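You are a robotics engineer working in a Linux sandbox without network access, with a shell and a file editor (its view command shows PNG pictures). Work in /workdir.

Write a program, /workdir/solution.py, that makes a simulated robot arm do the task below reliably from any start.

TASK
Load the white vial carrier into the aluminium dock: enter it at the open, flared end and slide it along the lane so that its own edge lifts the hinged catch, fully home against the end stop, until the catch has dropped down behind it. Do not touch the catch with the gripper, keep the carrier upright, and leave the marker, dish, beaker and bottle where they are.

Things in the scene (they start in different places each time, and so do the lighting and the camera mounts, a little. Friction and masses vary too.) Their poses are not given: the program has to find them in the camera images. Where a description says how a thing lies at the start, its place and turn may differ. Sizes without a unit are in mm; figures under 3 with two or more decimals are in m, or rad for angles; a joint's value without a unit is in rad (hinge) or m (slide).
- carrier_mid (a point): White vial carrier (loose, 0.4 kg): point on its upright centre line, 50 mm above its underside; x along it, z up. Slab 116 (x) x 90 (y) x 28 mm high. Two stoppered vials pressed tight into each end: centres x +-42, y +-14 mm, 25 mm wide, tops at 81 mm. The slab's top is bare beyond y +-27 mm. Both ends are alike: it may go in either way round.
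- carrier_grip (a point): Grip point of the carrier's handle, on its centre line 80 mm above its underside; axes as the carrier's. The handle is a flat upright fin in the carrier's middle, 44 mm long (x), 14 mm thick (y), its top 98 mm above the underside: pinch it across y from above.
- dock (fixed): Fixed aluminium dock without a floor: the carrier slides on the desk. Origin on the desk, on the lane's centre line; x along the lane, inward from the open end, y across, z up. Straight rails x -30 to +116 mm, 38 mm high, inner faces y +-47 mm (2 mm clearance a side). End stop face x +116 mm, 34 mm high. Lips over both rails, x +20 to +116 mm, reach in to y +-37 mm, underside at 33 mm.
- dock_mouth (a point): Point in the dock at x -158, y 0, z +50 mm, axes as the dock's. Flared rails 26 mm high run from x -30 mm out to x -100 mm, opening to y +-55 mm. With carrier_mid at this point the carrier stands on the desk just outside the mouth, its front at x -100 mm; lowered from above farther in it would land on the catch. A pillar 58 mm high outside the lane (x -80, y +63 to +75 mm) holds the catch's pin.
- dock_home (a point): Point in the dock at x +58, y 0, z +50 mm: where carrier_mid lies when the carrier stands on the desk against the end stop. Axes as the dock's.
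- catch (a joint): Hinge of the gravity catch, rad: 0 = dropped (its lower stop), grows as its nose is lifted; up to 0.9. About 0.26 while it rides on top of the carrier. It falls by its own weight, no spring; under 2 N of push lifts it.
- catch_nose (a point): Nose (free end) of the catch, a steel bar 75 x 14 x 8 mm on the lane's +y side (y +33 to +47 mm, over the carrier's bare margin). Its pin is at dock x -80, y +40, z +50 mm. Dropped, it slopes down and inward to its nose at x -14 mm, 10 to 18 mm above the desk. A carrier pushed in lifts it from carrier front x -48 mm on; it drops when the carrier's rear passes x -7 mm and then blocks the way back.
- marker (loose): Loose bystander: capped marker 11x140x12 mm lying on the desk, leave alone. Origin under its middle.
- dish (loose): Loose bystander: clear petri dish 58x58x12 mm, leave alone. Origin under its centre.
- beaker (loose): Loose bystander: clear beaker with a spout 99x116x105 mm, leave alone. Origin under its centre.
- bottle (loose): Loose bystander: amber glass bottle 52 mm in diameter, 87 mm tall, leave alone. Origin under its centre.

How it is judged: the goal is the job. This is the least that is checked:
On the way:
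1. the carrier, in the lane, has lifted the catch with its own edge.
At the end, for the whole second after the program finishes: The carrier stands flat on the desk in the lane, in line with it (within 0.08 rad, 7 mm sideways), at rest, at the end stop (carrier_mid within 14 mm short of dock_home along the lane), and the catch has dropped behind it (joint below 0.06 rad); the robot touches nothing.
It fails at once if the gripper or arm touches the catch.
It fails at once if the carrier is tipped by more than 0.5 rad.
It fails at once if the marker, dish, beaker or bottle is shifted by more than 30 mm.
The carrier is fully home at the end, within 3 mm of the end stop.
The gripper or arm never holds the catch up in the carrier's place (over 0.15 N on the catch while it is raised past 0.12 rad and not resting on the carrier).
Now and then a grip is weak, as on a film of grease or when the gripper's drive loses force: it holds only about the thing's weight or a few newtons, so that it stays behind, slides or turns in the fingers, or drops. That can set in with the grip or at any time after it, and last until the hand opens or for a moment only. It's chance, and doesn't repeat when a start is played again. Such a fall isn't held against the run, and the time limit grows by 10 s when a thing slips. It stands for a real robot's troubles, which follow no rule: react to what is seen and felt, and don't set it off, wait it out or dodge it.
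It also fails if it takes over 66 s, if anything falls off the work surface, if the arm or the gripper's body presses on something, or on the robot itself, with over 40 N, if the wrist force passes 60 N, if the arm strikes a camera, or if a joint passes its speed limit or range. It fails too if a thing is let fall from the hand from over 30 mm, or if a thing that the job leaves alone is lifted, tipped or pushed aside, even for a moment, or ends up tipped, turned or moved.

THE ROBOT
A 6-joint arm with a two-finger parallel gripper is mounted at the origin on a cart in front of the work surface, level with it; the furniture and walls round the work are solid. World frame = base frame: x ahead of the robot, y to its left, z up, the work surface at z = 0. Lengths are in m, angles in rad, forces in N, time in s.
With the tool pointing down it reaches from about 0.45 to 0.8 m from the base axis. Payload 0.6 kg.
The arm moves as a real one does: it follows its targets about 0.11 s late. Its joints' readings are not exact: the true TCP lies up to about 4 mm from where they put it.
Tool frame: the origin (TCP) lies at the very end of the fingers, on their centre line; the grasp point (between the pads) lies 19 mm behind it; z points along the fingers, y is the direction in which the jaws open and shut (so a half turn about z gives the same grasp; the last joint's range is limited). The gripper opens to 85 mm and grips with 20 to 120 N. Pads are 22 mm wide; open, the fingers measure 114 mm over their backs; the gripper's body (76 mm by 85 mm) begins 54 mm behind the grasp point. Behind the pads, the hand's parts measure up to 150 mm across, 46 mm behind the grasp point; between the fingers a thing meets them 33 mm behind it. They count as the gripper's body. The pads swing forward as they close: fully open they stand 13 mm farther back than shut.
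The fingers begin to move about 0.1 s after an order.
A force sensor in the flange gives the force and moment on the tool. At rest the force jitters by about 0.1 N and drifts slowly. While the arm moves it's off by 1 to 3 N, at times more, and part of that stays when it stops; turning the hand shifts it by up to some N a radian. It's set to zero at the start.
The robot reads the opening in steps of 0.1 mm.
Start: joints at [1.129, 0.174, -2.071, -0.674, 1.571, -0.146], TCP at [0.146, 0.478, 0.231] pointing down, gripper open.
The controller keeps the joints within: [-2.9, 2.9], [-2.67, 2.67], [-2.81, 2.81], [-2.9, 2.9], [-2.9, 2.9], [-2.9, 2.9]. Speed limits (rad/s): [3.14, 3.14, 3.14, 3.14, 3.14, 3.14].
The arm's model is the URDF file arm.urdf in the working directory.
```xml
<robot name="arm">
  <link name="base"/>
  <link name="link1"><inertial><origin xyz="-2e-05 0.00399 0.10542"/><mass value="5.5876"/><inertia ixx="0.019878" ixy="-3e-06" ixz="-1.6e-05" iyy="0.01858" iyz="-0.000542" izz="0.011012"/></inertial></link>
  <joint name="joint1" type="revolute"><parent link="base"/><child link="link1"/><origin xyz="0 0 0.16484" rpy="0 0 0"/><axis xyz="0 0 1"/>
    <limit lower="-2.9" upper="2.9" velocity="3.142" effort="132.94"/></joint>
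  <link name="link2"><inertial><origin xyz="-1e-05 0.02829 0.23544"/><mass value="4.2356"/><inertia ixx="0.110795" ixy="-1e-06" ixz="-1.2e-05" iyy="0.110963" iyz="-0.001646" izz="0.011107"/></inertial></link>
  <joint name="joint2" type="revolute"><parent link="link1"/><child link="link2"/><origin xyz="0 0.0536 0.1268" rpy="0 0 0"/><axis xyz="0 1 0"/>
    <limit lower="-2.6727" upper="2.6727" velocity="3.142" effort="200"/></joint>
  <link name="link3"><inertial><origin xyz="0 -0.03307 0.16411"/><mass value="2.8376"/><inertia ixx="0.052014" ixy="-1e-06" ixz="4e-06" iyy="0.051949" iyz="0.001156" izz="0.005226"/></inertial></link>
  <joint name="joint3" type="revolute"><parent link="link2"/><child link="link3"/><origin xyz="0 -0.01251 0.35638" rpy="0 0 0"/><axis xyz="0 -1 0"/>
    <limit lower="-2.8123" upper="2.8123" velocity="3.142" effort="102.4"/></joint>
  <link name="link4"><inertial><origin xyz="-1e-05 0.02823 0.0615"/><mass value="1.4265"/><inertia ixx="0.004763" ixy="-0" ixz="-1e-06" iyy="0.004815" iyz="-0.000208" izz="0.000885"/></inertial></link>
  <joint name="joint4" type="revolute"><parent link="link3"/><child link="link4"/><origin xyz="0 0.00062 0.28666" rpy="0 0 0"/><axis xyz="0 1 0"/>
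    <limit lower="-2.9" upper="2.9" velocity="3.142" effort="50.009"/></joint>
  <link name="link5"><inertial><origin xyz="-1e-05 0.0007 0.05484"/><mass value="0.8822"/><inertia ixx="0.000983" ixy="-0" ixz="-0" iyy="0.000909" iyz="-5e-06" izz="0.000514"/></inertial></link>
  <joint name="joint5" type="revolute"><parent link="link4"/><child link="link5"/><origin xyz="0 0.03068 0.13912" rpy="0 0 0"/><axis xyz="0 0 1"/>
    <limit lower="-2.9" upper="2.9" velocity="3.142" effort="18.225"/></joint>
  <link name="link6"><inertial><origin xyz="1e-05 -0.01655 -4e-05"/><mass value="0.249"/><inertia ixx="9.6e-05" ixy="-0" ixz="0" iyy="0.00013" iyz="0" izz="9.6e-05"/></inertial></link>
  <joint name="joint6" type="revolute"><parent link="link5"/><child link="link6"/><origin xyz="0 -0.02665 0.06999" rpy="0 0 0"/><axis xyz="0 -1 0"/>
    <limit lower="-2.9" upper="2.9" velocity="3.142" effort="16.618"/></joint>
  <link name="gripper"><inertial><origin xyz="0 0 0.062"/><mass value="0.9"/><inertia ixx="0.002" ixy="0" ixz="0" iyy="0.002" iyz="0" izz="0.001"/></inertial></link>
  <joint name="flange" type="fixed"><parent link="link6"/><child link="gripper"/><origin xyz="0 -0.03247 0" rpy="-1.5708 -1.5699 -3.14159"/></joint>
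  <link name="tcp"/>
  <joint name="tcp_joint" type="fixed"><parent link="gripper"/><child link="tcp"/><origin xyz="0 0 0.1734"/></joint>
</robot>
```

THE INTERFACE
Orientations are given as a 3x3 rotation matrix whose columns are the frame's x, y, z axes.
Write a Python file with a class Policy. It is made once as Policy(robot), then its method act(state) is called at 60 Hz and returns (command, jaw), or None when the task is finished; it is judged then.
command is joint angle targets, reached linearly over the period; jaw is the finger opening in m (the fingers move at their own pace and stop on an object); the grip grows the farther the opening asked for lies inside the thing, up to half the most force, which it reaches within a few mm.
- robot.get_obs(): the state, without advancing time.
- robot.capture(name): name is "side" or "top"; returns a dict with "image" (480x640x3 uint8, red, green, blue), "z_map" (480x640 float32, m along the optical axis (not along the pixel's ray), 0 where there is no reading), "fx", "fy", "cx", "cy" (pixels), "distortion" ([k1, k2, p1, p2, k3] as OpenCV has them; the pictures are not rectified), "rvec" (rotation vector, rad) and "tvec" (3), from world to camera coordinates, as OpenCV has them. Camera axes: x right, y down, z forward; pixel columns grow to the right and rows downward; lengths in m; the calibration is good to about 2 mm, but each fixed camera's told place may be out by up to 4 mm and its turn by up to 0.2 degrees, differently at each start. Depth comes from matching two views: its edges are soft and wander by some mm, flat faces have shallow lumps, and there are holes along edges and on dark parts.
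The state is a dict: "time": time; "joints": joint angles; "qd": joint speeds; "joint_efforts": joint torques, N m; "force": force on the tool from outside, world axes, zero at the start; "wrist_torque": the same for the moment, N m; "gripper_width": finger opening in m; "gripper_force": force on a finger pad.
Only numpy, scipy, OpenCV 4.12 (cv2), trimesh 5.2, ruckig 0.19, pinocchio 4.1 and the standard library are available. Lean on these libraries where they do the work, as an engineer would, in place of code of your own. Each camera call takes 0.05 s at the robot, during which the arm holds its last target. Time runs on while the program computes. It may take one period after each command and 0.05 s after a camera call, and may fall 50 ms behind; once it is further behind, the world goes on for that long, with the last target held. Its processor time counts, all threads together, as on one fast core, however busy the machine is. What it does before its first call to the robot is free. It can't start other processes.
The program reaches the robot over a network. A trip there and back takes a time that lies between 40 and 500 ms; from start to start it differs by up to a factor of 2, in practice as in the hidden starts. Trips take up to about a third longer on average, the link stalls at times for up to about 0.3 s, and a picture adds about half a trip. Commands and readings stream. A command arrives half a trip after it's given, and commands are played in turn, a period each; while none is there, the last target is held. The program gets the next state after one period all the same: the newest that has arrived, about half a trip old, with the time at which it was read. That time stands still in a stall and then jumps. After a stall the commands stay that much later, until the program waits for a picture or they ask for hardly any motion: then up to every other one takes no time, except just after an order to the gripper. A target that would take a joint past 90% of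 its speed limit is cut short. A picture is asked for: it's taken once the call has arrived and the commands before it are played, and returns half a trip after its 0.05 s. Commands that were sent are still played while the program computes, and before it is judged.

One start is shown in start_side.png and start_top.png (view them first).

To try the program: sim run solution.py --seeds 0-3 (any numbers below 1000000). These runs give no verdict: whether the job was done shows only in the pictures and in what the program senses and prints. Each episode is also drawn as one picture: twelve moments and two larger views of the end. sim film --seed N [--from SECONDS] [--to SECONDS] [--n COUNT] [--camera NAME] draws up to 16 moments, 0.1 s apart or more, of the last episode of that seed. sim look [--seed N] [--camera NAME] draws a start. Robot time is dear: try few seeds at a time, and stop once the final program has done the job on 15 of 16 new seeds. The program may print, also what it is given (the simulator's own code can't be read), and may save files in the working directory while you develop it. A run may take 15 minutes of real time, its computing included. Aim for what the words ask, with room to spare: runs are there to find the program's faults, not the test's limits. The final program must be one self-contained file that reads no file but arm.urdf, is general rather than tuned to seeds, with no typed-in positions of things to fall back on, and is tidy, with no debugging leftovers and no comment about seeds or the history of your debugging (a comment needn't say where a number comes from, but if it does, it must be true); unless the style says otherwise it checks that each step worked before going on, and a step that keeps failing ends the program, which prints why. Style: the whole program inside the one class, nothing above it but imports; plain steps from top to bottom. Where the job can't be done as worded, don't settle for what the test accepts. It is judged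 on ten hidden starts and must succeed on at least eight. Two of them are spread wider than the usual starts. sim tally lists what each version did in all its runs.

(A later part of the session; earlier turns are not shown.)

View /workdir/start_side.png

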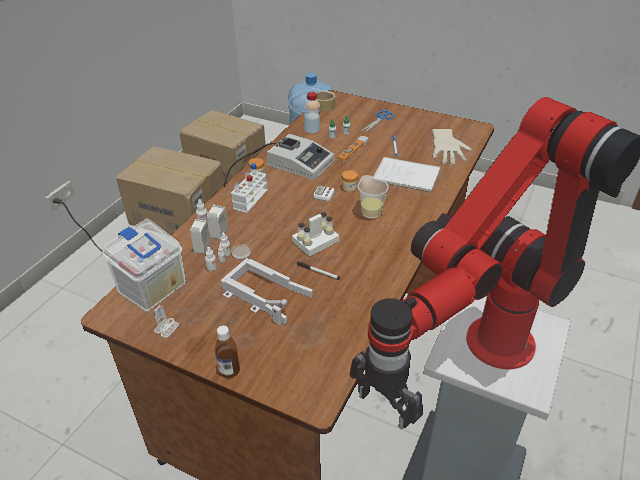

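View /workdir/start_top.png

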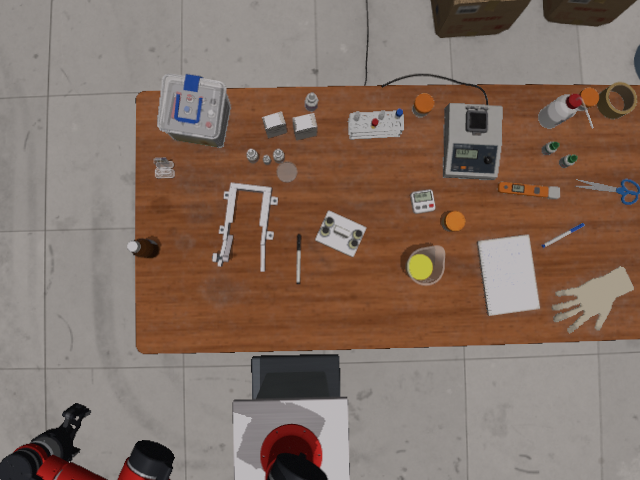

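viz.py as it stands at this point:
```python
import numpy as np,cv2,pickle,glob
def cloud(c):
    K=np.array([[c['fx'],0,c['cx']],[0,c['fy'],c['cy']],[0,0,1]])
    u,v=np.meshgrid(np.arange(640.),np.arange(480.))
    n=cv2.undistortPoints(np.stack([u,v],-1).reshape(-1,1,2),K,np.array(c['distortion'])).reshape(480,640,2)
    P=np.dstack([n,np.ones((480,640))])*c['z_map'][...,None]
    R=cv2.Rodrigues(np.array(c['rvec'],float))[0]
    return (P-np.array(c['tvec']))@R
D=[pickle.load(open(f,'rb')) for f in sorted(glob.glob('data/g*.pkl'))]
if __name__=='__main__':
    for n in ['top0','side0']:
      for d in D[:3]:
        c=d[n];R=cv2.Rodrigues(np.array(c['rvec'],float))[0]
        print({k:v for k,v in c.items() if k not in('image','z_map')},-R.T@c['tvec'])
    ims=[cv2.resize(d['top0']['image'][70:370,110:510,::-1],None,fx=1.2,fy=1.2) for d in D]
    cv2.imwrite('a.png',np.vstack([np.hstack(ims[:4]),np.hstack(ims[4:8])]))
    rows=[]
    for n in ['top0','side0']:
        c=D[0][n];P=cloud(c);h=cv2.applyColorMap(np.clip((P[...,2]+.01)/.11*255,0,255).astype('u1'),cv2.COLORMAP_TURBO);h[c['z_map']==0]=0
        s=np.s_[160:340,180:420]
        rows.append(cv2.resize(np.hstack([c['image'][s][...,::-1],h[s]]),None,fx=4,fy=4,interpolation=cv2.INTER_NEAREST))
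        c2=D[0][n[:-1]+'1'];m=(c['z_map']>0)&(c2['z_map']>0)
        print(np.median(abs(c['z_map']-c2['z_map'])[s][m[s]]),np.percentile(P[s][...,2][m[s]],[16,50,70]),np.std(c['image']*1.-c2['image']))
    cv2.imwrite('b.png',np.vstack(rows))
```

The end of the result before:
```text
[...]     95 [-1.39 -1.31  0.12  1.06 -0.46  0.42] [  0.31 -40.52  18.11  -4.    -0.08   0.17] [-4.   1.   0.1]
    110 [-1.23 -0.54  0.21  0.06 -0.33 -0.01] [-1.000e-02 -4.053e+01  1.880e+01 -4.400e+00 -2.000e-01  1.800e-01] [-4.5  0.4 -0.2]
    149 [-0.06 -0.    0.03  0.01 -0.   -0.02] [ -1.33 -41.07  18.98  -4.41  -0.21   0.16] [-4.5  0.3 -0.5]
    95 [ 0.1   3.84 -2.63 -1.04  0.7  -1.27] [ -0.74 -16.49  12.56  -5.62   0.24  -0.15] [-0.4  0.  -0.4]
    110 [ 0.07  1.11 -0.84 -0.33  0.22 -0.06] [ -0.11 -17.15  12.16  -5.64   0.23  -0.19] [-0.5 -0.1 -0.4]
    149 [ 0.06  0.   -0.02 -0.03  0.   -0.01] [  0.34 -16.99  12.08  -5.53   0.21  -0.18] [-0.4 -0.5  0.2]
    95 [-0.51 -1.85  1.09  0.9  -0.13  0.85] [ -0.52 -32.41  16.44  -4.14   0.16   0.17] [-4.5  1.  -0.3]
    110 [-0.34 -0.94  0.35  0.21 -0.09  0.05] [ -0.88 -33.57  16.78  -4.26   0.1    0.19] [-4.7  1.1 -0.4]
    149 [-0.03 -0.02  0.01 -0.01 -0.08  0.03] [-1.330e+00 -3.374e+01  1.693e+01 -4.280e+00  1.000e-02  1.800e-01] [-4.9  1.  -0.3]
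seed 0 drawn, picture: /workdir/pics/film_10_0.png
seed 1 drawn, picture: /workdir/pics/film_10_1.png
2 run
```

```bash
cd /workdir; cat > solution.py <<'E'
import itertools

import cv2
import numpy as np
import pinocchio as pin
import ruckig
from scipy import ndimage
from scipy.optimize import least_squares
from scipy.spatial.transform import Rotation


class Policy:
    """Loads the vial carrier into the dock; job() lists the steps.

    A pose is (x, y, z, yaw, pitch), with pitch positive nose down. The carrier's
    pose is that of the middle of its underside. The hand's pose is the one that
    a properly held carrier would have. Lengths are in m, except in box().
    """

    PERIOD = 1 / 60
    ATTEMPTS = 5

    # Carrier and hand
    HALF_LENGTH, HALF_WIDTH = 0.058, 0.045
    TCP_HEIGHT = 0.061          # fingertips above the carrier's underside
    JAW_OPEN, JAW_AJAR, JAW_SHUT = 0.052, 0.038, 0.0
    CARRY_HEIGHT = 0.055
    CLEAR_HEIGHT = 0.085        # the empty hand passes over handle and beaker
    SKIM = 0.0007               # keeps the stiff arm from pressing on the desk

    # Places along the lane, as dock x
    MOUTH, LIPS, END_STOP = -0.100, 0.020, 0.116
    ENTRY = -0.174              # the carrier's middle, lined up outside the mouth
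    HOME = END_STOP - HALF_LENGTH
    DEEPEST_OBSTACLE = -0.078   # further in, hub and lips leave no way over it

    # Map of the desk within the arm's reach
    CELL = 0.004
    MAP_CORNER = np.array([0.24, -0.64])
    MAP_SHAPE = (180, 320)
    LOW = 0.022                 # things lower than this may be passed over

    class Retry(Exception):
        """A step went wrong: let go, look again and carry on from there."""

    class Stop(Exception):
        """The job cannot be done."""

    def __init__(self, robot):
        self.robot = robot
        self.model = pin.buildModelFromUrdf("arm.urdf")
        self.data = self.model.createData()
        self.tcp = self.model.getFrameId("tcp")
        self.dock_shape, self.carrier_shape, self.hand_shape = self.shapes()
        self.rays = {}
        self.jaw = self.JAW_OPEN
        self.steps = self.job()

    def act(self, state):
        self.state = state
        try:
            return next(self.steps, None)
        except (self.Stop, self.Retry) as reason:
            self.say(f"stopped, job not done: {reason}")
            return None

    def say(self, text):
        print(f"[{self.state['time']:5.1f} s] {text}")

    # ------------------------------------------------------------------ steps

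    def job(self):
        self.joints = np.array(self.state["joints"])
        self.hand = self.measured_hand() * [1, 1, 1, 1, 0]
        self.park = self.hand.copy()
        top = self.view("top")
        self.find_dock(top, self.view("side"))
        carrier = self.find_carrier(top)
        self.map_obstacles(top, carrier)
        self.check_way_in()

        for _ in range(self.ATTEMPTS):
            try:
                yield from self.grasp(carrier)
                if not self.in_lane(carrier):
                    yield from self.carry_to_mouth()
                yield from self.line_up()
                yield from self.slide_home()
            except self.Retry as reason:
                self.say(f"letting go to look again: {reason}")
            yield from self.let_go()
            yield from self.swing(self.park)
            yield from self.wait(0.1)
            top = self.view("top")
            carrier = self.find_carrier(top)
            if self.is_loaded(top, carrier):
                self.say("done: the carrier is home and the catch is down")
                return
        raise self.Stop(f"the carrier is not latched home after {self.ATTEMPTS} attempts")

    def find_dock(self, top, side):
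        """Locates the dock in each camera, as the reference for what that camera sees."""
        rough = self.search(self.height_map(top), self.dock_shape, 2 * np.pi, "dock")
        self.dock, match = self.fit(top, self.dock_shape, rough)
        self.dock_side, match_side = self.fit(side, self.dock_shape, self.dock)
        apart = np.linalg.norm((self.dock_side - self.dock)[:2])
        if min(match, match_side) < 0.75 or apart > 0.025:
            raise self.Stop("the cameras do not agree on where the dock is")
        self.bias = (self.dock_side - self.dock) / 2    # from top camera to arm
        self.say(f"dock at {self.dock[:2].round(3)}, yaw {self.dock[3]:.2f}")

    def find_carrier(self, top):
        heights = self.height_map(top)
        heights[self.footprint(self.dock_shape, self.dock) > 0] = 0
        rough = self.search(heights, self.carrier_shape, np.pi, "upright carrier")
        carrier, match = self.fit(top, self.carrier_shape, rough, self.dock)
        if match < 0.75:
            raise self.Stop("the carrier's outline is not recognised")
        self.say(f"carrier at {carrier[:2].round(3)}, yaw {carrier[3]:.2f}")
        return carrier

    def map_obstacles(self, top, carrier):
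        """Finds tall things by their depth, and low ones by their colour."""
        self.heights = self.height_map(top)
        self.heights[self.grow(self.footprint(self.carrier_shape, carrier) > 0, 2)] = 0
        self.heights = ndimage.median_filter(self.heights, 3)
        dock = self.footprint(self.dock_shape, self.dock)
        tall = (self.heights > self.LOW) & ~self.grow(dock > 0, 2)
        self.tall_points = np.c_[np.argwhere(tall) * self.CELL + self.MAP_CORNER, self.heights[tall]]
        self.heights = np.maximum(self.heights, dock)

        known = np.concatenate([self.place(self.dock_shape, self.dock), self.place(self.carrier_shape, carrier)])
        z = ndimage.median_filter(np.nan_to_num(top["points"][..., 2]), 3)
        low = (top["mask"] > 0.6) & (abs(z) < self.LOW) & ~self.grow(self.render(top, known) > 0.2, 1)
        labels, _ = ndimage.label(low)
        low &= np.bincount(labels.ravel())[labels] >= 25
        rays = top["rays"][low]
        self.low_points = top["eye"] + rays * (0.006 - top["eye"][2]) / rays[:, 2:]

    def check_way_in(self):
        """Checks that the lane is free, and notes how far in a low thing at its mouth reaches."""
        def in_the_way(points, margin):
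            x, y, _ = self.local(points, self.dock).T
            half = self.HALF_WIDTH + np.where(x < self.MOUTH, margin, 0)
            return x[(abs(y) < half) & (x > self.ENTRY - self.HALF_LENGTH - margin) & (x < self.END_STOP)]

        if len(in_the_way(self.tall_points, 0.002)) > 2:
            raise self.Stop("a tall thing stands in the carrier's way into the dock")
        low = in_the_way(self.low_points, 0.010)
        self.obstacle_end = low.max() + 0.001 if len(low) > 2 else None
        if self.obstacle_end is None:
            return
        where = f"a low thing lies in the way, up to dock x {self.obstacle_end * 1000:.0f} mm"
        if self.obstacle_end > self.DEEPEST_OBSTACLE:
            raise self.Stop(f"{where}: the carrier cannot get past without disturbing it")
        self.say(f"{where}: gliding in over it")

    def grasp(self, carrier):
        self.lane = self.dock + self.bias               # the dock as the arm sees it
        goal = carrier + self.bias
        bearing = np.arctan2(goal[1], goal[0])
        yaws = [yaw for yaw in goal[3] + np.pi * np.arange(-2, 3) if abs(yaw - bearing) < 2.6]
        goal[3] = min(yaws, key=lambda yaw: abs(yaw - self.lane[3]))
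        self.jaw = self.JAW_AJAR if self.in_lane(carrier) else self.JAW_OPEN
        yield from self.swing(self.at_height(goal, self.CLEAR_HEIGHT))
        yield from self.move(self.at_height(goal, 0.048), 0.2)
        yield from self.wait(0.25)
        self.tare()
        if (yield from self.move(goal, 0.04, until=lambda: self.force()[2] > 8)):
            raise self.Retry("the fingers met something above the handle")
        yield from self.wait(0.1)
        self.jaw = self.JAW_SHUT
        yield from self.wait(2.0, until=lambda: self.state["gripper_width"] < 0.018)
        yield from self.wait(0.35)
        if self.lost():
            raise self.Retry("the fingers did not close on the handle")

    def carry_to_mouth(self):
        entry = self.lane_pose(self.ENTRY)
        via, height = self.plan_carry(self.hand, entry)
        if (yield from self.move(self.at_height(self.hand, height), 0.08, until=self.lost)) \
                or (yield from self.wait(0.25, until=self.lost)):
            raise self.Retry("the carrier slipped out during the lift")
        if (yield from self.move(self.at_height(entry, height), 0.3, self.at_height(via, height), self.lost)):
            raise self.Retry("the carrier slipped out on the way")
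        gliding = self.obstacle_end is not None
        touched = yield from self.lower(entry[2] if gliding else -0.008)
        if self.lost():
            raise self.Retry("the carrier slipped out at the mouth")
        if touched and (gliding or self.hand[2] > 0.008):
            raise self.Retry("the carrier touched down early: it has slid in the fingers")
        if not touched and not gliding:
            raise self.Retry("the desk was not felt: the carrier slides in the fingers")
        if touched:
            self.lane[2] = self.hand[2]

    def line_up(self):
        """Measures the held carrier against the dock in one picture, so that calibration errors cancel."""
        yield from self.wait(0.3)
        expected = self.relative(self.hand, self.lane)
        seen, match = self.fit(self.view("side"), self.carrier_shape,
                               self.compose(expected, self.dock_side), self.dock_side, held=True)
        error = self.relative(seen, self.dock_side) - expected
        if match < 0.75 or np.hypot(*error[:2]) > 0.02 or abs(error[3]) > 0.1:
            raise self.Retry("the carrier is not where the hand should hold it")
        self.bias += self.compose(-error * [0, 1, 0, 0, 0], self.lane) - self.lane
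        self.lane = self.compose(-error * [1, 1, 0, 0, 0], self.lane)
        self.say(f"lining up: off by {(error[:2] * 1000).round(1)} mm")
        self.tare()
        goal = self.lane_pose(self.relative(self.hand, self.lane)[0])
        yield from self.move(goal, 0.012, until=lambda: np.linalg.norm(self.force()) > 12)
        yield from self.wait(0.3)

    def slide_home(self):
        """Slides under the catch to just short of home, then creeps onto the end stop."""
        if (yield from self.push(self.HOME - 0.005, 14)):
            yield from self.move(self.compose(np.array([-0.003, 0, 0, 0, 0]), self.hand), 0.02)
            raise self.Retry("the carrier was blocked in the lane")
        yield from self.wait(0.35)
        if not (yield from self.push(self.HOME + 0.008, 8)):
            raise self.Retry("the end stop was not felt: the carrier has slid in the fingers")
        self.say("end stop felt")

    def let_go(self):
        """Stands the carrier down if it is still held, opens the hand and rises."""
        if not self.lost():
            yield from self.lower(-0.006)
        if self.jaw == self.JAW_SHUT:
            self.jaw = self.JAW_AJAR
        if not (yield from self.wait(2.0, until=lambda: self.state["gripper_width"] > self.jaw - 0.004)):
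            raise self.Stop("the hand does not open")
        yield from self.move(self.at_height(self.hand, max(self.hand[2], self.CLEAR_HEIGHT)), 0.2)

    def is_loaded(self, top, carrier):
        x, y, _, yaw, _ = self.relative(carrier, self.dock)
        points = self.local(top["points"].reshape(-1, 3), self.dock)
        near_nose = (abs(points[:, 0] + 0.028) < 0.010) & (abs(points[:, 1] - 0.039) < 0.004)
        nose = np.median(points[near_nose, 2]) if near_nose.any() else np.inf
        self.say(f"seen: {(self.HOME - x) * 1000:.1f} mm short of home, catch {nose * 1000:.0f} mm high")
        return abs(self.HOME - x) < 0.002 and abs(y) < 0.006 and abs(np.sin(yaw)) < 0.07 and nose < 0.033

    # ------------------------------------------------------------------ paths

    def in_lane(self, carrier):
        x, y, _, yaw, _ = self.relative(carrier, self.dock)
        return self.MOUTH - 0.008 < x + self.HALF_LENGTH < self.END_STOP + 0.01 \
            and abs(y) < 0.015 and abs(np.sin(yaw)) < 0.3

    def lane_pose(self, x):
        """The hand's pose for the carrier's middle at dock x.

        Over a low obstacle the underside follows a ramp that clears it, passes under
        the catch's hub and meets the desk; the rear comes down once it is past.
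        """
        z, pitch = self.SKIM, 0.0
        if self.obstacle_end is not None:
            end = max(self.obstacle_end, self.ENTRY - self.HALF_LENGTH)
            rise = np.interp(end, [-0.135, self.DEEPEST_OBSTACLE], [0.018, 0.0135])
            run = 2 * self.HALF_LENGTH + 0.006
            to_go = end + run - (x + self.HALF_LENGTH)
            pitch = rise / run * np.clip(1 + to_go / 0.012, 0, 1)
            z += (max(to_go, 0) + self.HALF_LENGTH) * pitch
        return self.compose(np.array([x, 0, z, 0, pitch]), self.lane)

    def plan_carry(self, start, goal):
        """Picks a curve round the tall things, or else a height that clears them."""
        offsets = np.linspace(-0.24, 0.24, 13)
        turns = np.array([-0.5, 0, 0.5]) * (goal[3] - start[3])
        vias = (start + goal) / 2 + list(itertools.product(offsets, offsets, [0], turns, [0]))
        paths = self.curve(start, vias[:, None], goal, np.linspace(0, 1, 30)[:, None])
        slab = np.add.outer(np.linspace(-1, 1, 7) * self.HALF_LENGTH, np.linspace(-1j, 1j, 5) * self.HALF_WIDTH)
        swept = paths[..., :1] + 1j * paths[..., 1:2] + np.exp(1j * paths[..., 3:4]) * slab.ravel()
        cells = self.cells(np.stack([swept.real, swept.imag], -1) - self.bias[:2])

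        gaps = ndimage.distance_transform_edt(self.heights < self.LOW, self.CELL)[cells].min(2)
        low = np.zeros(self.MAP_SHAPE, bool)
        low[self.cells(self.low_points)] = True
        over_low = self.grow(low, 2)[cells].any(2).mean(1)
        length = np.linalg.norm(np.diff(paths[..., :2], axis=1), axis=2).sum(1)
        reach = np.hypot(paths[..., 0], paths[..., 1])
        ends = reach[0, [0, -1]]
        in_reach = (reach.min(1) > min(0.45, *ends) - 0.01) & (reach.max(1) < max(0.78, *ends) + 0.01)
        free = gaps.min(1) >= min(0.020, gaps[0, 0], gaps[0, -1]) - self.CELL
        cost = length * (1 + over_low) + 30 * np.maximum(0.03 - gaps, 0).mean(1) + 10 * ~free + 100 * ~in_reach
        best = cost.argmin()
        if free[best] and gaps[best].min() > self.CELL:
            return vias[best], self.CARRY_HEIGHT
        tallest = ndimage.maximum_filter(self.heights, 11)[cells][best].max()
        return vias[best], max(self.CARRY_HEIGHT, tallest + 0.02)

    @staticmethod
    def curve(start, via, goal, s):
        return (1 - s) ** 2 * start + 2 * s * (1 - s) * via + s ** 2 * goal

    # ----------------------------------------------------------------- motion

    def swing(self, goal):
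        """Moves the empty hand on an arc round the base."""
        ends = np.array([complex(*self.hand[:2]), complex(*goal[:2])])
        bearings = np.angle(ends)
        corner = abs(ends).mean() / np.cos(np.ptp(bearings) / 2) * np.exp(1j * bearings.mean())
        via = (self.hand + goal) / 2
        via[:3] = corner.real, corner.imag, max(self.hand[2], goal[2])
        yield from self.move(goal, 0.75, via, acceleration=2.0)

    def lower(self, height):
        """Lowers the carrier to a height; stops and returns True if it comes to stand first."""
        yield from self.wait(0.4)
        self.tare()
        for stage, speed in ((max(height, 0.004), 0.015), (height, 0.005)):
            if stage < self.hand[2] and (yield from self.move(
                    self.at_height(self.hand, stage), speed, until=lambda: self.force()[2] > 5 or self.lost())):
                self.hand[2] = self.measured_hand()[2]
                return True
        return False

    def push(self, goal, limit):
        """Slides to dock x goal, yielding to rails and desk; returns True if resisted by limit N."""
        self.tare()
        x = self.relative(self.hand, self.lane)[0]
        give = self.hand - self.lane_pose(x)
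        axes = self.rotation(self.lane)
        deadline = self.state["time"] + 25
        while x < goal:
            force = self.force() @ axes
            reached = self.relative(self.measured_hand(), self.lane)[0]
            if self.lost():
                raise self.Retry("the carrier slipped out in the lane")
            if -force[0] > limit or np.linalg.norm(force) > 30 or self.state["time"] > deadline:
                self.hand[:3] = self.measured_hand()[:3]
                return True
            excess = (force - np.clip(force, -6, 6)) * [0, 1, 1]
            give[:3] += axes @ excess * 0.0003 * self.PERIOD
            to_edge = min(abs(x + self.HALF_LENGTH - 0.002 - edge) for edge in (self.MOUTH, self.LIPS))
            speed = min(np.interp(to_edge, [0.004, 0.012], [0.012, 0.028]),
                        np.interp(self.HOME - x, [0.004, 0.016], [0.004, 0.028]))
            # Never run far ahead of the readings: a late link must not become a hard push.
            if x - reached < 0.001 + 0.3 * speed:
                x += speed * self.PERIOD / (1 + np.linalg.norm(excess) / 4)
            yield self.command(self.lane_pose(x) + give)
        return False

    def move(self, goal, speed, via=None, until=lambda: False, acceleration=0.7):
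        """Moves the hand along a line or curve; returns True if `until` cut it short."""
        start = self.hand.copy()
        via = (start + goal) / 2 if via is None else via
        legs = np.array([via - start, goal - via]) * [1, 1, 1, 0.3, 0.1]
        length = max(2 * np.linalg.norm(legs, axis=1).max(), 1e-6)
        limits, profile = ruckig.InputParameter(1), ruckig.Trajectory(1)
        limits.target_position = [length]
        limits.max_velocity, limits.max_acceleration, limits.max_jerk = [speed], [acceleration], [8 * acceleration]
        ruckig.Ruckig(1).calculate(limits, profile)
        for t in np.arange(0, profile.duration, self.PERIOD) + self.PERIOD:
            if until():
                return True
            s = profile.at_time(min(t, profile.duration))[0][0] / length
            yield self.command(self.curve(start, via, goal, s))
        return False

    def wait(self, seconds, until=lambda: False):
        for _ in range(round(seconds / self.PERIOD)):
            if until():
                return True
            yield self.command(self.hand)
        return False

    def command(self, hand):
        """Turns a hand pose into joint targets by Newton steps from the last ones."""
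        target = pin.SE3(self.rotation(hand) * [1, -1, -1], self.place([0, 0, self.TCP_HEIGHT], hand))
        for _ in range(20):
            jacobian = pin.computeFrameJacobian(self.model, self.data, self.joints, self.tcp)
            pin.framesForwardKinematics(self.model, self.data, self.joints)
            error = pin.log6(self.data.oMf[self.tcp].actInv(target)).vector
            if np.linalg.norm(error) < 1e-6 and all(abs(self.joints) < self.model.upperPositionLimit - 0.03):
                self.hand = hand.copy()
                return self.joints, self.jaw
            self.joints = self.joints + np.linalg.lstsq(jacobian, error, rcond=1e-3)[0]
        raise self.Stop(f"the arm cannot reach {hand[:3].round(3)}")

    # ---------------------------------------------------------------- feeling

    def measured_hand(self):
        pin.framesForwardKinematics(self.model, self.data, np.array(self.state["joints"]))
        tcp = self.data.oMf[self.tcp]
        along, _, down = tcp.rotation.T
        return np.r_[tcp.translation + self.TCP_HEIGHT * down, np.arctan2(along[1], along[0]), -np.arcsin(along[2])]

    def tare(self):
        self.force_zero = np.array(self.state["force"])

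    def force(self):
        return self.state["force"] - self.force_zero

    def lost(self):
        return not 0.009 < self.state["gripper_width"] < 0.019

    # ----------------------------------------------------------------- seeing

    def view(self, name):
        """Takes a picture; adds its points in the world and a mask of what is greyer than the desk."""
        shot = self.robot.capture(name)
        lens = np.array([[shot["fx"], 0, shot["cx"]], [0, shot["fy"], shot["cy"]], [0, 0, 1]])
        distortion = np.array(shot["distortion"], float)
        depth = shot["z_map"]
        if name not in self.rays:
            pixels = np.dstack(np.indices(depth.shape, np.float32)[::-1])
            flat = cv2.undistortPoints(pixels.reshape(-1, 1, 2), lens, distortion).reshape(pixels.shape)
            self.rays[name] = np.dstack([flat, np.ones_like(depth)])
        turn = cv2.Rodrigues(np.array(shot["rvec"], float))[0]
        eye, rays = -np.array(shot["tvec"]) @ turn, self.rays[name] @ turn
        points = eye + rays * np.where(depth > 0, depth, np.nan)[..., None]

        desk = (abs(points[..., 2]) < 0.02) & (abs(np.hypot(points[..., 0], points[..., 1]) - 0.6) < 0.2)
        if desk.sum() < 1000:
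            raise self.Stop(f"the {name} camera does not see the desk")
        level = [0, 0, np.median(points[desk, 2])]
        red, _, blue = cv2.split(shot["image"].astype(np.float32))
        warmth = (red - blue) / (red + 3)               # a ratio, so shadows do not show
        mask = np.clip((0.8 - warmth / np.median(warmth[desk])) / 0.6, 0, 1)
        return dict(lens=lens, distortion=distortion, turn=turn, rays=rays,
                    eye=eye - level, points=points - level, mask=mask)

    def height_map(self, view):
        """The highest point in each cell of the map; empty cells copy the nearest one."""
        points = view["points"][np.isfinite(view["points"][..., 2])]
        heights = np.full(self.MAP_SHAPE, -1.0)
        np.maximum.at(heights, self.cells(points), points[:, 2].clip(0))
        heights[[0, -1]] = heights[:, [0, -1]] = 0      # points beyond the map gather on its rim
        nearest = ndimage.distance_transform_edt(heights < 0, return_distances=False, return_indices=True)
        return heights[tuple(nearest)].astype(np.float32)

    def search(self, heights, shape, turn, name):
        """Finds a shape's rough pose by matching its heights at every place and yaw."""
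        middle = np.array(self.MAP_SHAPE) // 2 * self.CELL + self.MAP_CORNER
        found = []
        for yaw in np.arange(-turn / 2, turn / 2, 0.07):
            drawn = self.footprint(shape, np.r_[middle, 0, yaw, 0])
            near = self.grow(drawn > 0, 3)
            window = ndimage.find_objects(near.astype(np.uint8))[0]
            pattern, near = cv2.GaussianBlur(drawn[window], (0, 0), 0.8), near[window].astype(np.float32)
            misfit, _, corner, _ = cv2.minMaxLoc(cv2.matchTemplate(heights, pattern, cv2.TM_SQDIFF, mask=near))
            shift = np.subtract(corner[::-1], [side.start for side in window]) * self.CELL
            found.append((misfit / (pattern ** 2).sum(), *(middle + shift), 0, yaw, 0))
        misfit, *pose = min(found)
        if misfit > 0.3:
            raise self.Stop(f"no {name} is seen")
        return np.array(pose)

    def fit(self, view, shape, guess, dock=None, held=False):
        """Refines x, y and yaw until the drawn outline lies on the picture's.

        Returns the pose and the share of the drawn shape that the picture confirms.
        """
        pixels = self.project(view, self.place(shape, guess)).reshape(-1, 2)
        corner, far = np.clip([pixels.min(0) - 12, pixels.max(0) + 12], 0, view["mask"].shape[::-1]).astype(int)
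        if min(far - corner) < 24:
            return guess, 0.0
        window = np.s_[corner[1]:far[1], corner[0]:far[0]]

        def draw(boxes, pose):
            return self.render(view, self.place(boxes, pose), corner, far - corner)

        # Leave out the pixels of whatever stands in front of the shape or beside it.
        points = view["points"][window]
        flat = self.local(points, guess)[..., :2]
        outside = ((flat < shape.min((0, 1))[:2] - 0.025) | (flat > shape.max((0, 1))[:2] + 0.025)).any(2)
        hidden = self.grow(outside & (points[..., 2] > 0.03), 2)
        if held:
            hidden |= draw(self.hand_shape, guess) > 0
        backdrop = 0 if dock is None else draw(self.dock_shape, dock)
        seen = view["mask"][window]
        step = np.eye(5)[[0, 1, 3]] * [[0.001], [0.001], [0.01]]

        def residuals(change, blur):
            drawn = np.minimum(draw(shape, guess + change @ step) + backdrop, 1)
            return np.r_[cv2.GaussianBlur((drawn - seen) * ~hidden, (0, 0), blur).ravel(), 0.02 * change]

        def slopes(change, blur):
            return np.transpose([residuals(change + d, blur) - residuals(change - d, blur) for d in np.eye(3)]) / 2

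        change = np.zeros(3)
        for blur in (2.5, 0.8):
            change = least_squares(residuals, change, slopes, args=(blur,), loss="soft_l1", f_scale=0.2,
                                   x_scale=5, xtol=0.01, ftol=0.001, max_nfev=10).x
        pose = guess + change @ step
        drawn = draw(shape, pose) * ~hidden
        return pose, np.minimum(drawn, seen).sum() / max(drawn.sum(), 1)

    def render(self, view, boxes, corner=(0, 0), size=(640, 480)):
        """How much of each pixel in a window of the picture the boxes cover."""
        fine = 4
        canvas = np.zeros((size[1] * fine, size[0] * fine), np.uint8)
        for box in (self.project(view, boxes) - corner + 0.5) * fine - 0.5:
            cv2.fillConvexPoly(canvas, cv2.convexHull(np.rint(box * 16).astype(np.int32)), 255, shift=4)
        return cv2.resize(canvas, tuple(size), interpolation=cv2.INTER_AREA) / 255

    @staticmethod
    def project(view, points):
        ahead = (points.reshape(-1, 3) - view["eye"]) @ view["turn"].T
        pixels, _ = cv2.projectPoints(ahead, np.zeros(3), np.zeros(3), view["lens"], view["distortion"])
        return pixels.reshape(*points.shape[:-1], 2)

    def footprint(self, shape, pose):
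        """A height map of one shape."""
        heights = np.zeros(self.MAP_SHAPE, np.float32)
        for box in sorted(self.place(shape, pose), key=lambda box: box[1::2, 2].mean()):
            corners = np.rint((box[:, :2] - self.MAP_CORNER)[:, ::-1] / self.CELL * 16).astype(np.int32)
            cv2.fillConvexPoly(heights, cv2.convexHull(corners), box[1::2, 2].mean(), shift=4)
        return heights

    def cells(self, points):
        index = np.rint((points[..., :2] - self.MAP_CORNER) / self.CELL).astype(int)
        return tuple(np.moveaxis(index.clip(0, np.subtract(self.MAP_SHAPE, 1)), -1, 0))

    @staticmethod
    def grow(mask, by):
        return ndimage.maximum_filter(mask, 2 * by + 1)

    # --------------------------------------------------------------- geometry

    def shapes(self):
        """The dock, the carrier and the room that the hand takes up, as corners of boxes."""
        box = self.box
        catch = self.place(box((0, 75), (33, 47), (-4, 4)), [-0.080, 0, 0.050, 0, 0.5])
        dock = [catch,
                box((-86, -74), (32, 48), (44, 56)),                    # hub
                box((-91, -69), (63, 75), (0, 58)),                     # pillar
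                box((116, 128), (-57, 57), (0, 34))]                    # end stop
        flare = box((-100, -30), (47, 57), (0, 26))
        flare[:4, 1] += 0.008
        for part in (flare,
                     box((-30, 116), (47, 57), (0, 38)),                # rail
                     box((20, 116), (37, 57), (33, 38)),                # lip
                     box((-11, 11), (57, 77), (0, 4)),                  # feet
                     box((87, 109), (57, 77), (0, 4))):
            dock += [part, part * [1, -1, 1]]
        carrier = [box((-58, 58), (-45, 45), (0, 28)), box((-22, 22), (-7, 7), (28, 98))]
        for x, y in itertools.product((-42, 42), (-14, 14)):            # vials and stoppers
            carrier += [box((x - 10, x + 10), (y - 10, y + 10), (28, 62)),
                        box((x - 7, x + 7), (y - 7, y + 7), (62, 81))]
        hand = [box((-18, 18), (-32, 32), (55, 110)), box((-48, 48), (-75, 75), (100, 300))]
        return np.array(dock), np.array(carrier), np.array(hand)

    @staticmethod
    def box(xs, ys, zs):
        """Corners in m from extents in mm; the odd ones are on top."""
        return np.array(list(itertools.product(xs, ys, zs))) / 1000

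    @staticmethod
    def rotation(pose):
        return pin.rpy.rpyToMatrix(0.0, float(pose[4]), float(pose[3]))

    def place(self, points, pose):
        return points @ self.rotation(pose).T + pose[:3]

    def local(self, points, pose):
        return (points - pose[:3]) @ self.rotation(pose)

    def compose(self, pose, frame):
        return np.r_[self.place(pose[:3], frame), pose[3:] + frame[3:]]

    def relative(self, pose, frame):
        return np.r_[self.local(pose[:3], frame), pose[3:] - frame[3:]]

    @staticmethod
    def at_height(pose, z):
        return np.r_[pose[:2], z, pose[3:]]
E
sed -i '/import Rotation/d' solution.py
cat > off.py <<'E'
from viz import *
import time,solution
np.set_printoptions(suppress=True,precision=2)
class R:
    def __init__(s,d,k): s.d=d;s.k=k
    def capture(s,n): return s.d[n+s.k]
tiles=[];orth=[]
for d in D:
    p=solution.Policy(R(d,'0'));p.state=d['st'];t=time.process_time()
    f=p.fit
    def fit(*a,**k):
        r=f(*a,**k);print('   fit moved',(r[0]-a[2])*1e3,'match %.2f'%r[1]);return r
    p.fit=fit
    top=p.view('top');side=p.view('side');p.find_dock(top,side);c=p.find_carrier(top);p.map_obstacles(top,c)
    try:p.check_way_in()
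    except Exception as e: print('STOP',e)
    print('cpu',time.process_time()-t)
    cs,_=p.fit(side,p.carrier_shape,c+2*p.bias,p.dock_side);p.is_loaded(top,c)
    p.lane=p.dock+p.bias;t=time.process_time();print(p.plan_carry(c,p.lane_pose(p.ENTRY)),np.hypot(*p.lane_pose(p.ENTRY)[:2]),time.process_time()-t,'\n')
    row=[]
    for v,dk,cc in((top,p.dock,c),(side,p.dock_side,cs)):
        b=np.concatenate([p.place(p.dock_shape,dk),p.place(p.carrier_shape,cc)]);r=p.render(v,b)
        im=(np.dstack([v['mask'],v['mask'],r])*255).astype('u1')
        for q in(dk,cc):
            u=p.project(v,q[None,:3]+[0,0,.03])[0].astype(int);row.append(im[u[1]-55:u[1]+55,u[0]-58:u[0]+58])
    tiles.append(np.hstack(row))
cv2.imwrite('a.png',cv2.resize(np.vstack([tiles[i] for i in(0,3,6)]),None,fx=4,fy=4,interpolation=cv2.INTER_NEAREST))
E
OMP_NUM_THREADS=1 OPENBLAS_NUM_THREADS=1 python off.py
```

View /workdir/a.png

```text
   fit moved [ 0.88  1.37  0.   32.54  0.  ] match 0.98
   fit moved [  2.84 -11.42   0.    -1.52   0.  ] match 0.97
[  0.0 s] dock at [ 0.59 -0.26], yaw 0.18
   fit moved [-1.19 -3.84  0.   10.71  0.  ] match 0.90
[  0.0 s] carrier at [0.64 0.25], yaw 0.68
cpu 1.2151242780000002
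   fit moved [1.19 1.96 0.   1.55 0.  ] match 0.92
[  0.0 s] seen: -77.7 mm short of home, catch 28 mm high
(array([0.61, 0.22, 0.  , 0.18, 0.  ]), np.float32(0.077999994)) 0.5105339660612175 0.08261340699999997 

   fit moved [ 1.8   1.53  0.   27.81  0.  ] match 0.97
   fit moved [ 0.67 -2.39  0.   -1.65  0.  ] match 0.97
[  0.0 s] dock at [ 0.63 -0.21], yaw 0.04
   fit moved [-1.25  1.16  0.   -8.28  0.  ] match 0.94
[  0.0 s] carrier at [0.64 0.1 ], yaw 0.10
cpu 1.1273874200000003
   fit moved [0.77 1.08 0.   4.68 0.  ] match 0.89
[  0.0 s] seen: 29.9 mm short of home, catch 28 mm high
(array([ 0.35, -0.1 ,  0.  ,  0.04,  0.  ]), 0.055) 0.50024577315372 0.06704886700000001 

   fit moved [ 0.2  -1.52  0.    5.8   0.  ] match 0.98
   fit moved [-7.98  6.7   0.    7.16  0.  ] match 0.96
[  0.0 s] dock at [0.57 0.19], yaw -0.20
   fit moved [ 0.1   2.88  0.   10.27  0.  ] match 0.93
[  0.0 s] carrier at [ 0.62 -0.2 ], yaw 1.24
cpu 1.0706266429999998
   fit moved [ 0.48  0.14  0.   41.77  0.  ] match 0.90
[  0.0 s] seen: -65.2 mm short of home, catch 26 mm high
(array([ 0.63, -0.23,  0.  , -0.19,  0.  ]), np.float32(0.07676713)) 0.45574083083887185 0.05026769800000075 

   fit moved [ 1.61  1.    0.   38.34  0.  ] match 0.98
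   fit moved [2.39 2.77 0.   2.94 0.  ] match 0.97
[  0.0 s] dock at [0.6  0.17], yaw -0.16
   fit moved [-2.78  0.78  0.    0.43  0.  ] match 0.95
[  0.0 s] carrier at [ 0.64 -0.07], yaw -1.01
cpu 0.9818223590000006
   fit moved [0.98 1.22 0.   1.65 0.  ] match 0.92
[  0.0 s] seen: -16.2 mm short of home, catch 27 mm high
(array([ 0.41, -0.14,  0.  , -1.01,  0.  ]), 0.055) 0.47454490449719894 0.05087764100000047 

   fit moved [-2.57 -1.03  0.   -2.16  0.  ] match 0.99
   fit moved [ 4.05 -0.72  0.    7.06  0.  ] match 0.97
[  0.0 s] dock at [ 0.61 -0.01], yaw 0.01
   fit moved [  0.66   0.16   0.   -16.16   0.  ] match 0.95
[  0.0 s] carrier at [0.58 0.26], yaw -0.54
STOP a low thing lies in the way, up to dock x 76 mm: the carrier cannot get past without disturbing it
cpu 1.057856106
   fit moved [ -0.56  -1.31   0.   -17.59   0.  ] match 0.90
[  0.0 s] seen: 81.1 mm short of home, catch 28 mm high
(array([ 0.39,  0.2 ,  0.02, -0.26,  0.06]), 0.055) 0.4377236429440399 0.057894179999999906 

   fit moved [ 3.55 -0.64  0.    2.18  0.  ] match 0.96
   fit moved [ 0.88 -2.35  0.    7.93  0.  ] match 0.96
[  0.0 s] dock at [0.56 0.21], yaw 0.08
   fit moved [ -0.3   -0.29   0.   -24.12   0.  ] match 0.97
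[  0.0 s] carrier at [ 0.6  -0.21], yaw 1.07
cpu 1.0588334719999999
   fit moved [ 1.22  1.2   0.   14.89  0.  ] match 0.88
[  0.0 s] seen: 43.8 mm short of home, catch 20 mm high
(array([ 0.61, -0.25,  0.  ,  0.08,  0.  ]), np.float32(0.076000005)) 0.42786146130165276 0.037190562999999344 

   fit moved [ 2.06 -0.87  0.   32.4   0.  ] match 0.98
   fit moved [ 2.8  -3.85  0.   -8.09  0.  ] match 0.98
[  0.0 s] dock at [ 0.63 -0.1 ], yaw 0.04
   fit moved [ -3.44  -0.48   0.   -15.99   0.  ] match 0.95
[  0.0 s] carrier at [0.54 0.17], yaw 0.51
[  0.0 s] a low thing lies in the way, up to dock x -169 mm: gliding in over it
cpu 1.0244087270000009
   fit moved [0.94 1.06 0.   1.25 0.  ] match 0.95
[  0.0 s] seen: 136.5 mm short of home, catch 29 mm high
(array([0.42, 0.19, 0.01, 0.04, 0.07]), 0.055) 0.4656138913187318 0.046391148000001436 

   fit moved [-2.97  3.02  0.   24.36  0.  ] match 0.99
   fit moved [-4.74  6.06  0.    0.09  0.  ] match 0.97
[  0.0 s] dock at [ 0.64 -0.07], yaw -0.11
   fit moved [ 1.34 -1.61  0.   20.45  0.  ] match 0.95
[  0.0 s] carrier at [0.62 0.17], yaw -1.20
STOP a low thing lies in the way, up to dock x -50 mm: the carrier cannot get past without disturbing it
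cpu 1.0510791080000015
   fit moved [ 0.81 -0.72  0.   -5.62  0.  ] match 0.89
[  0.0 s] seen: 103.6 mm short of home, catch 30 mm high
(array([ 0.42,  0.14,  0.01, -0.11,  0.06]), 0.055) 0.4640798456744031 0.03860995700000025
```

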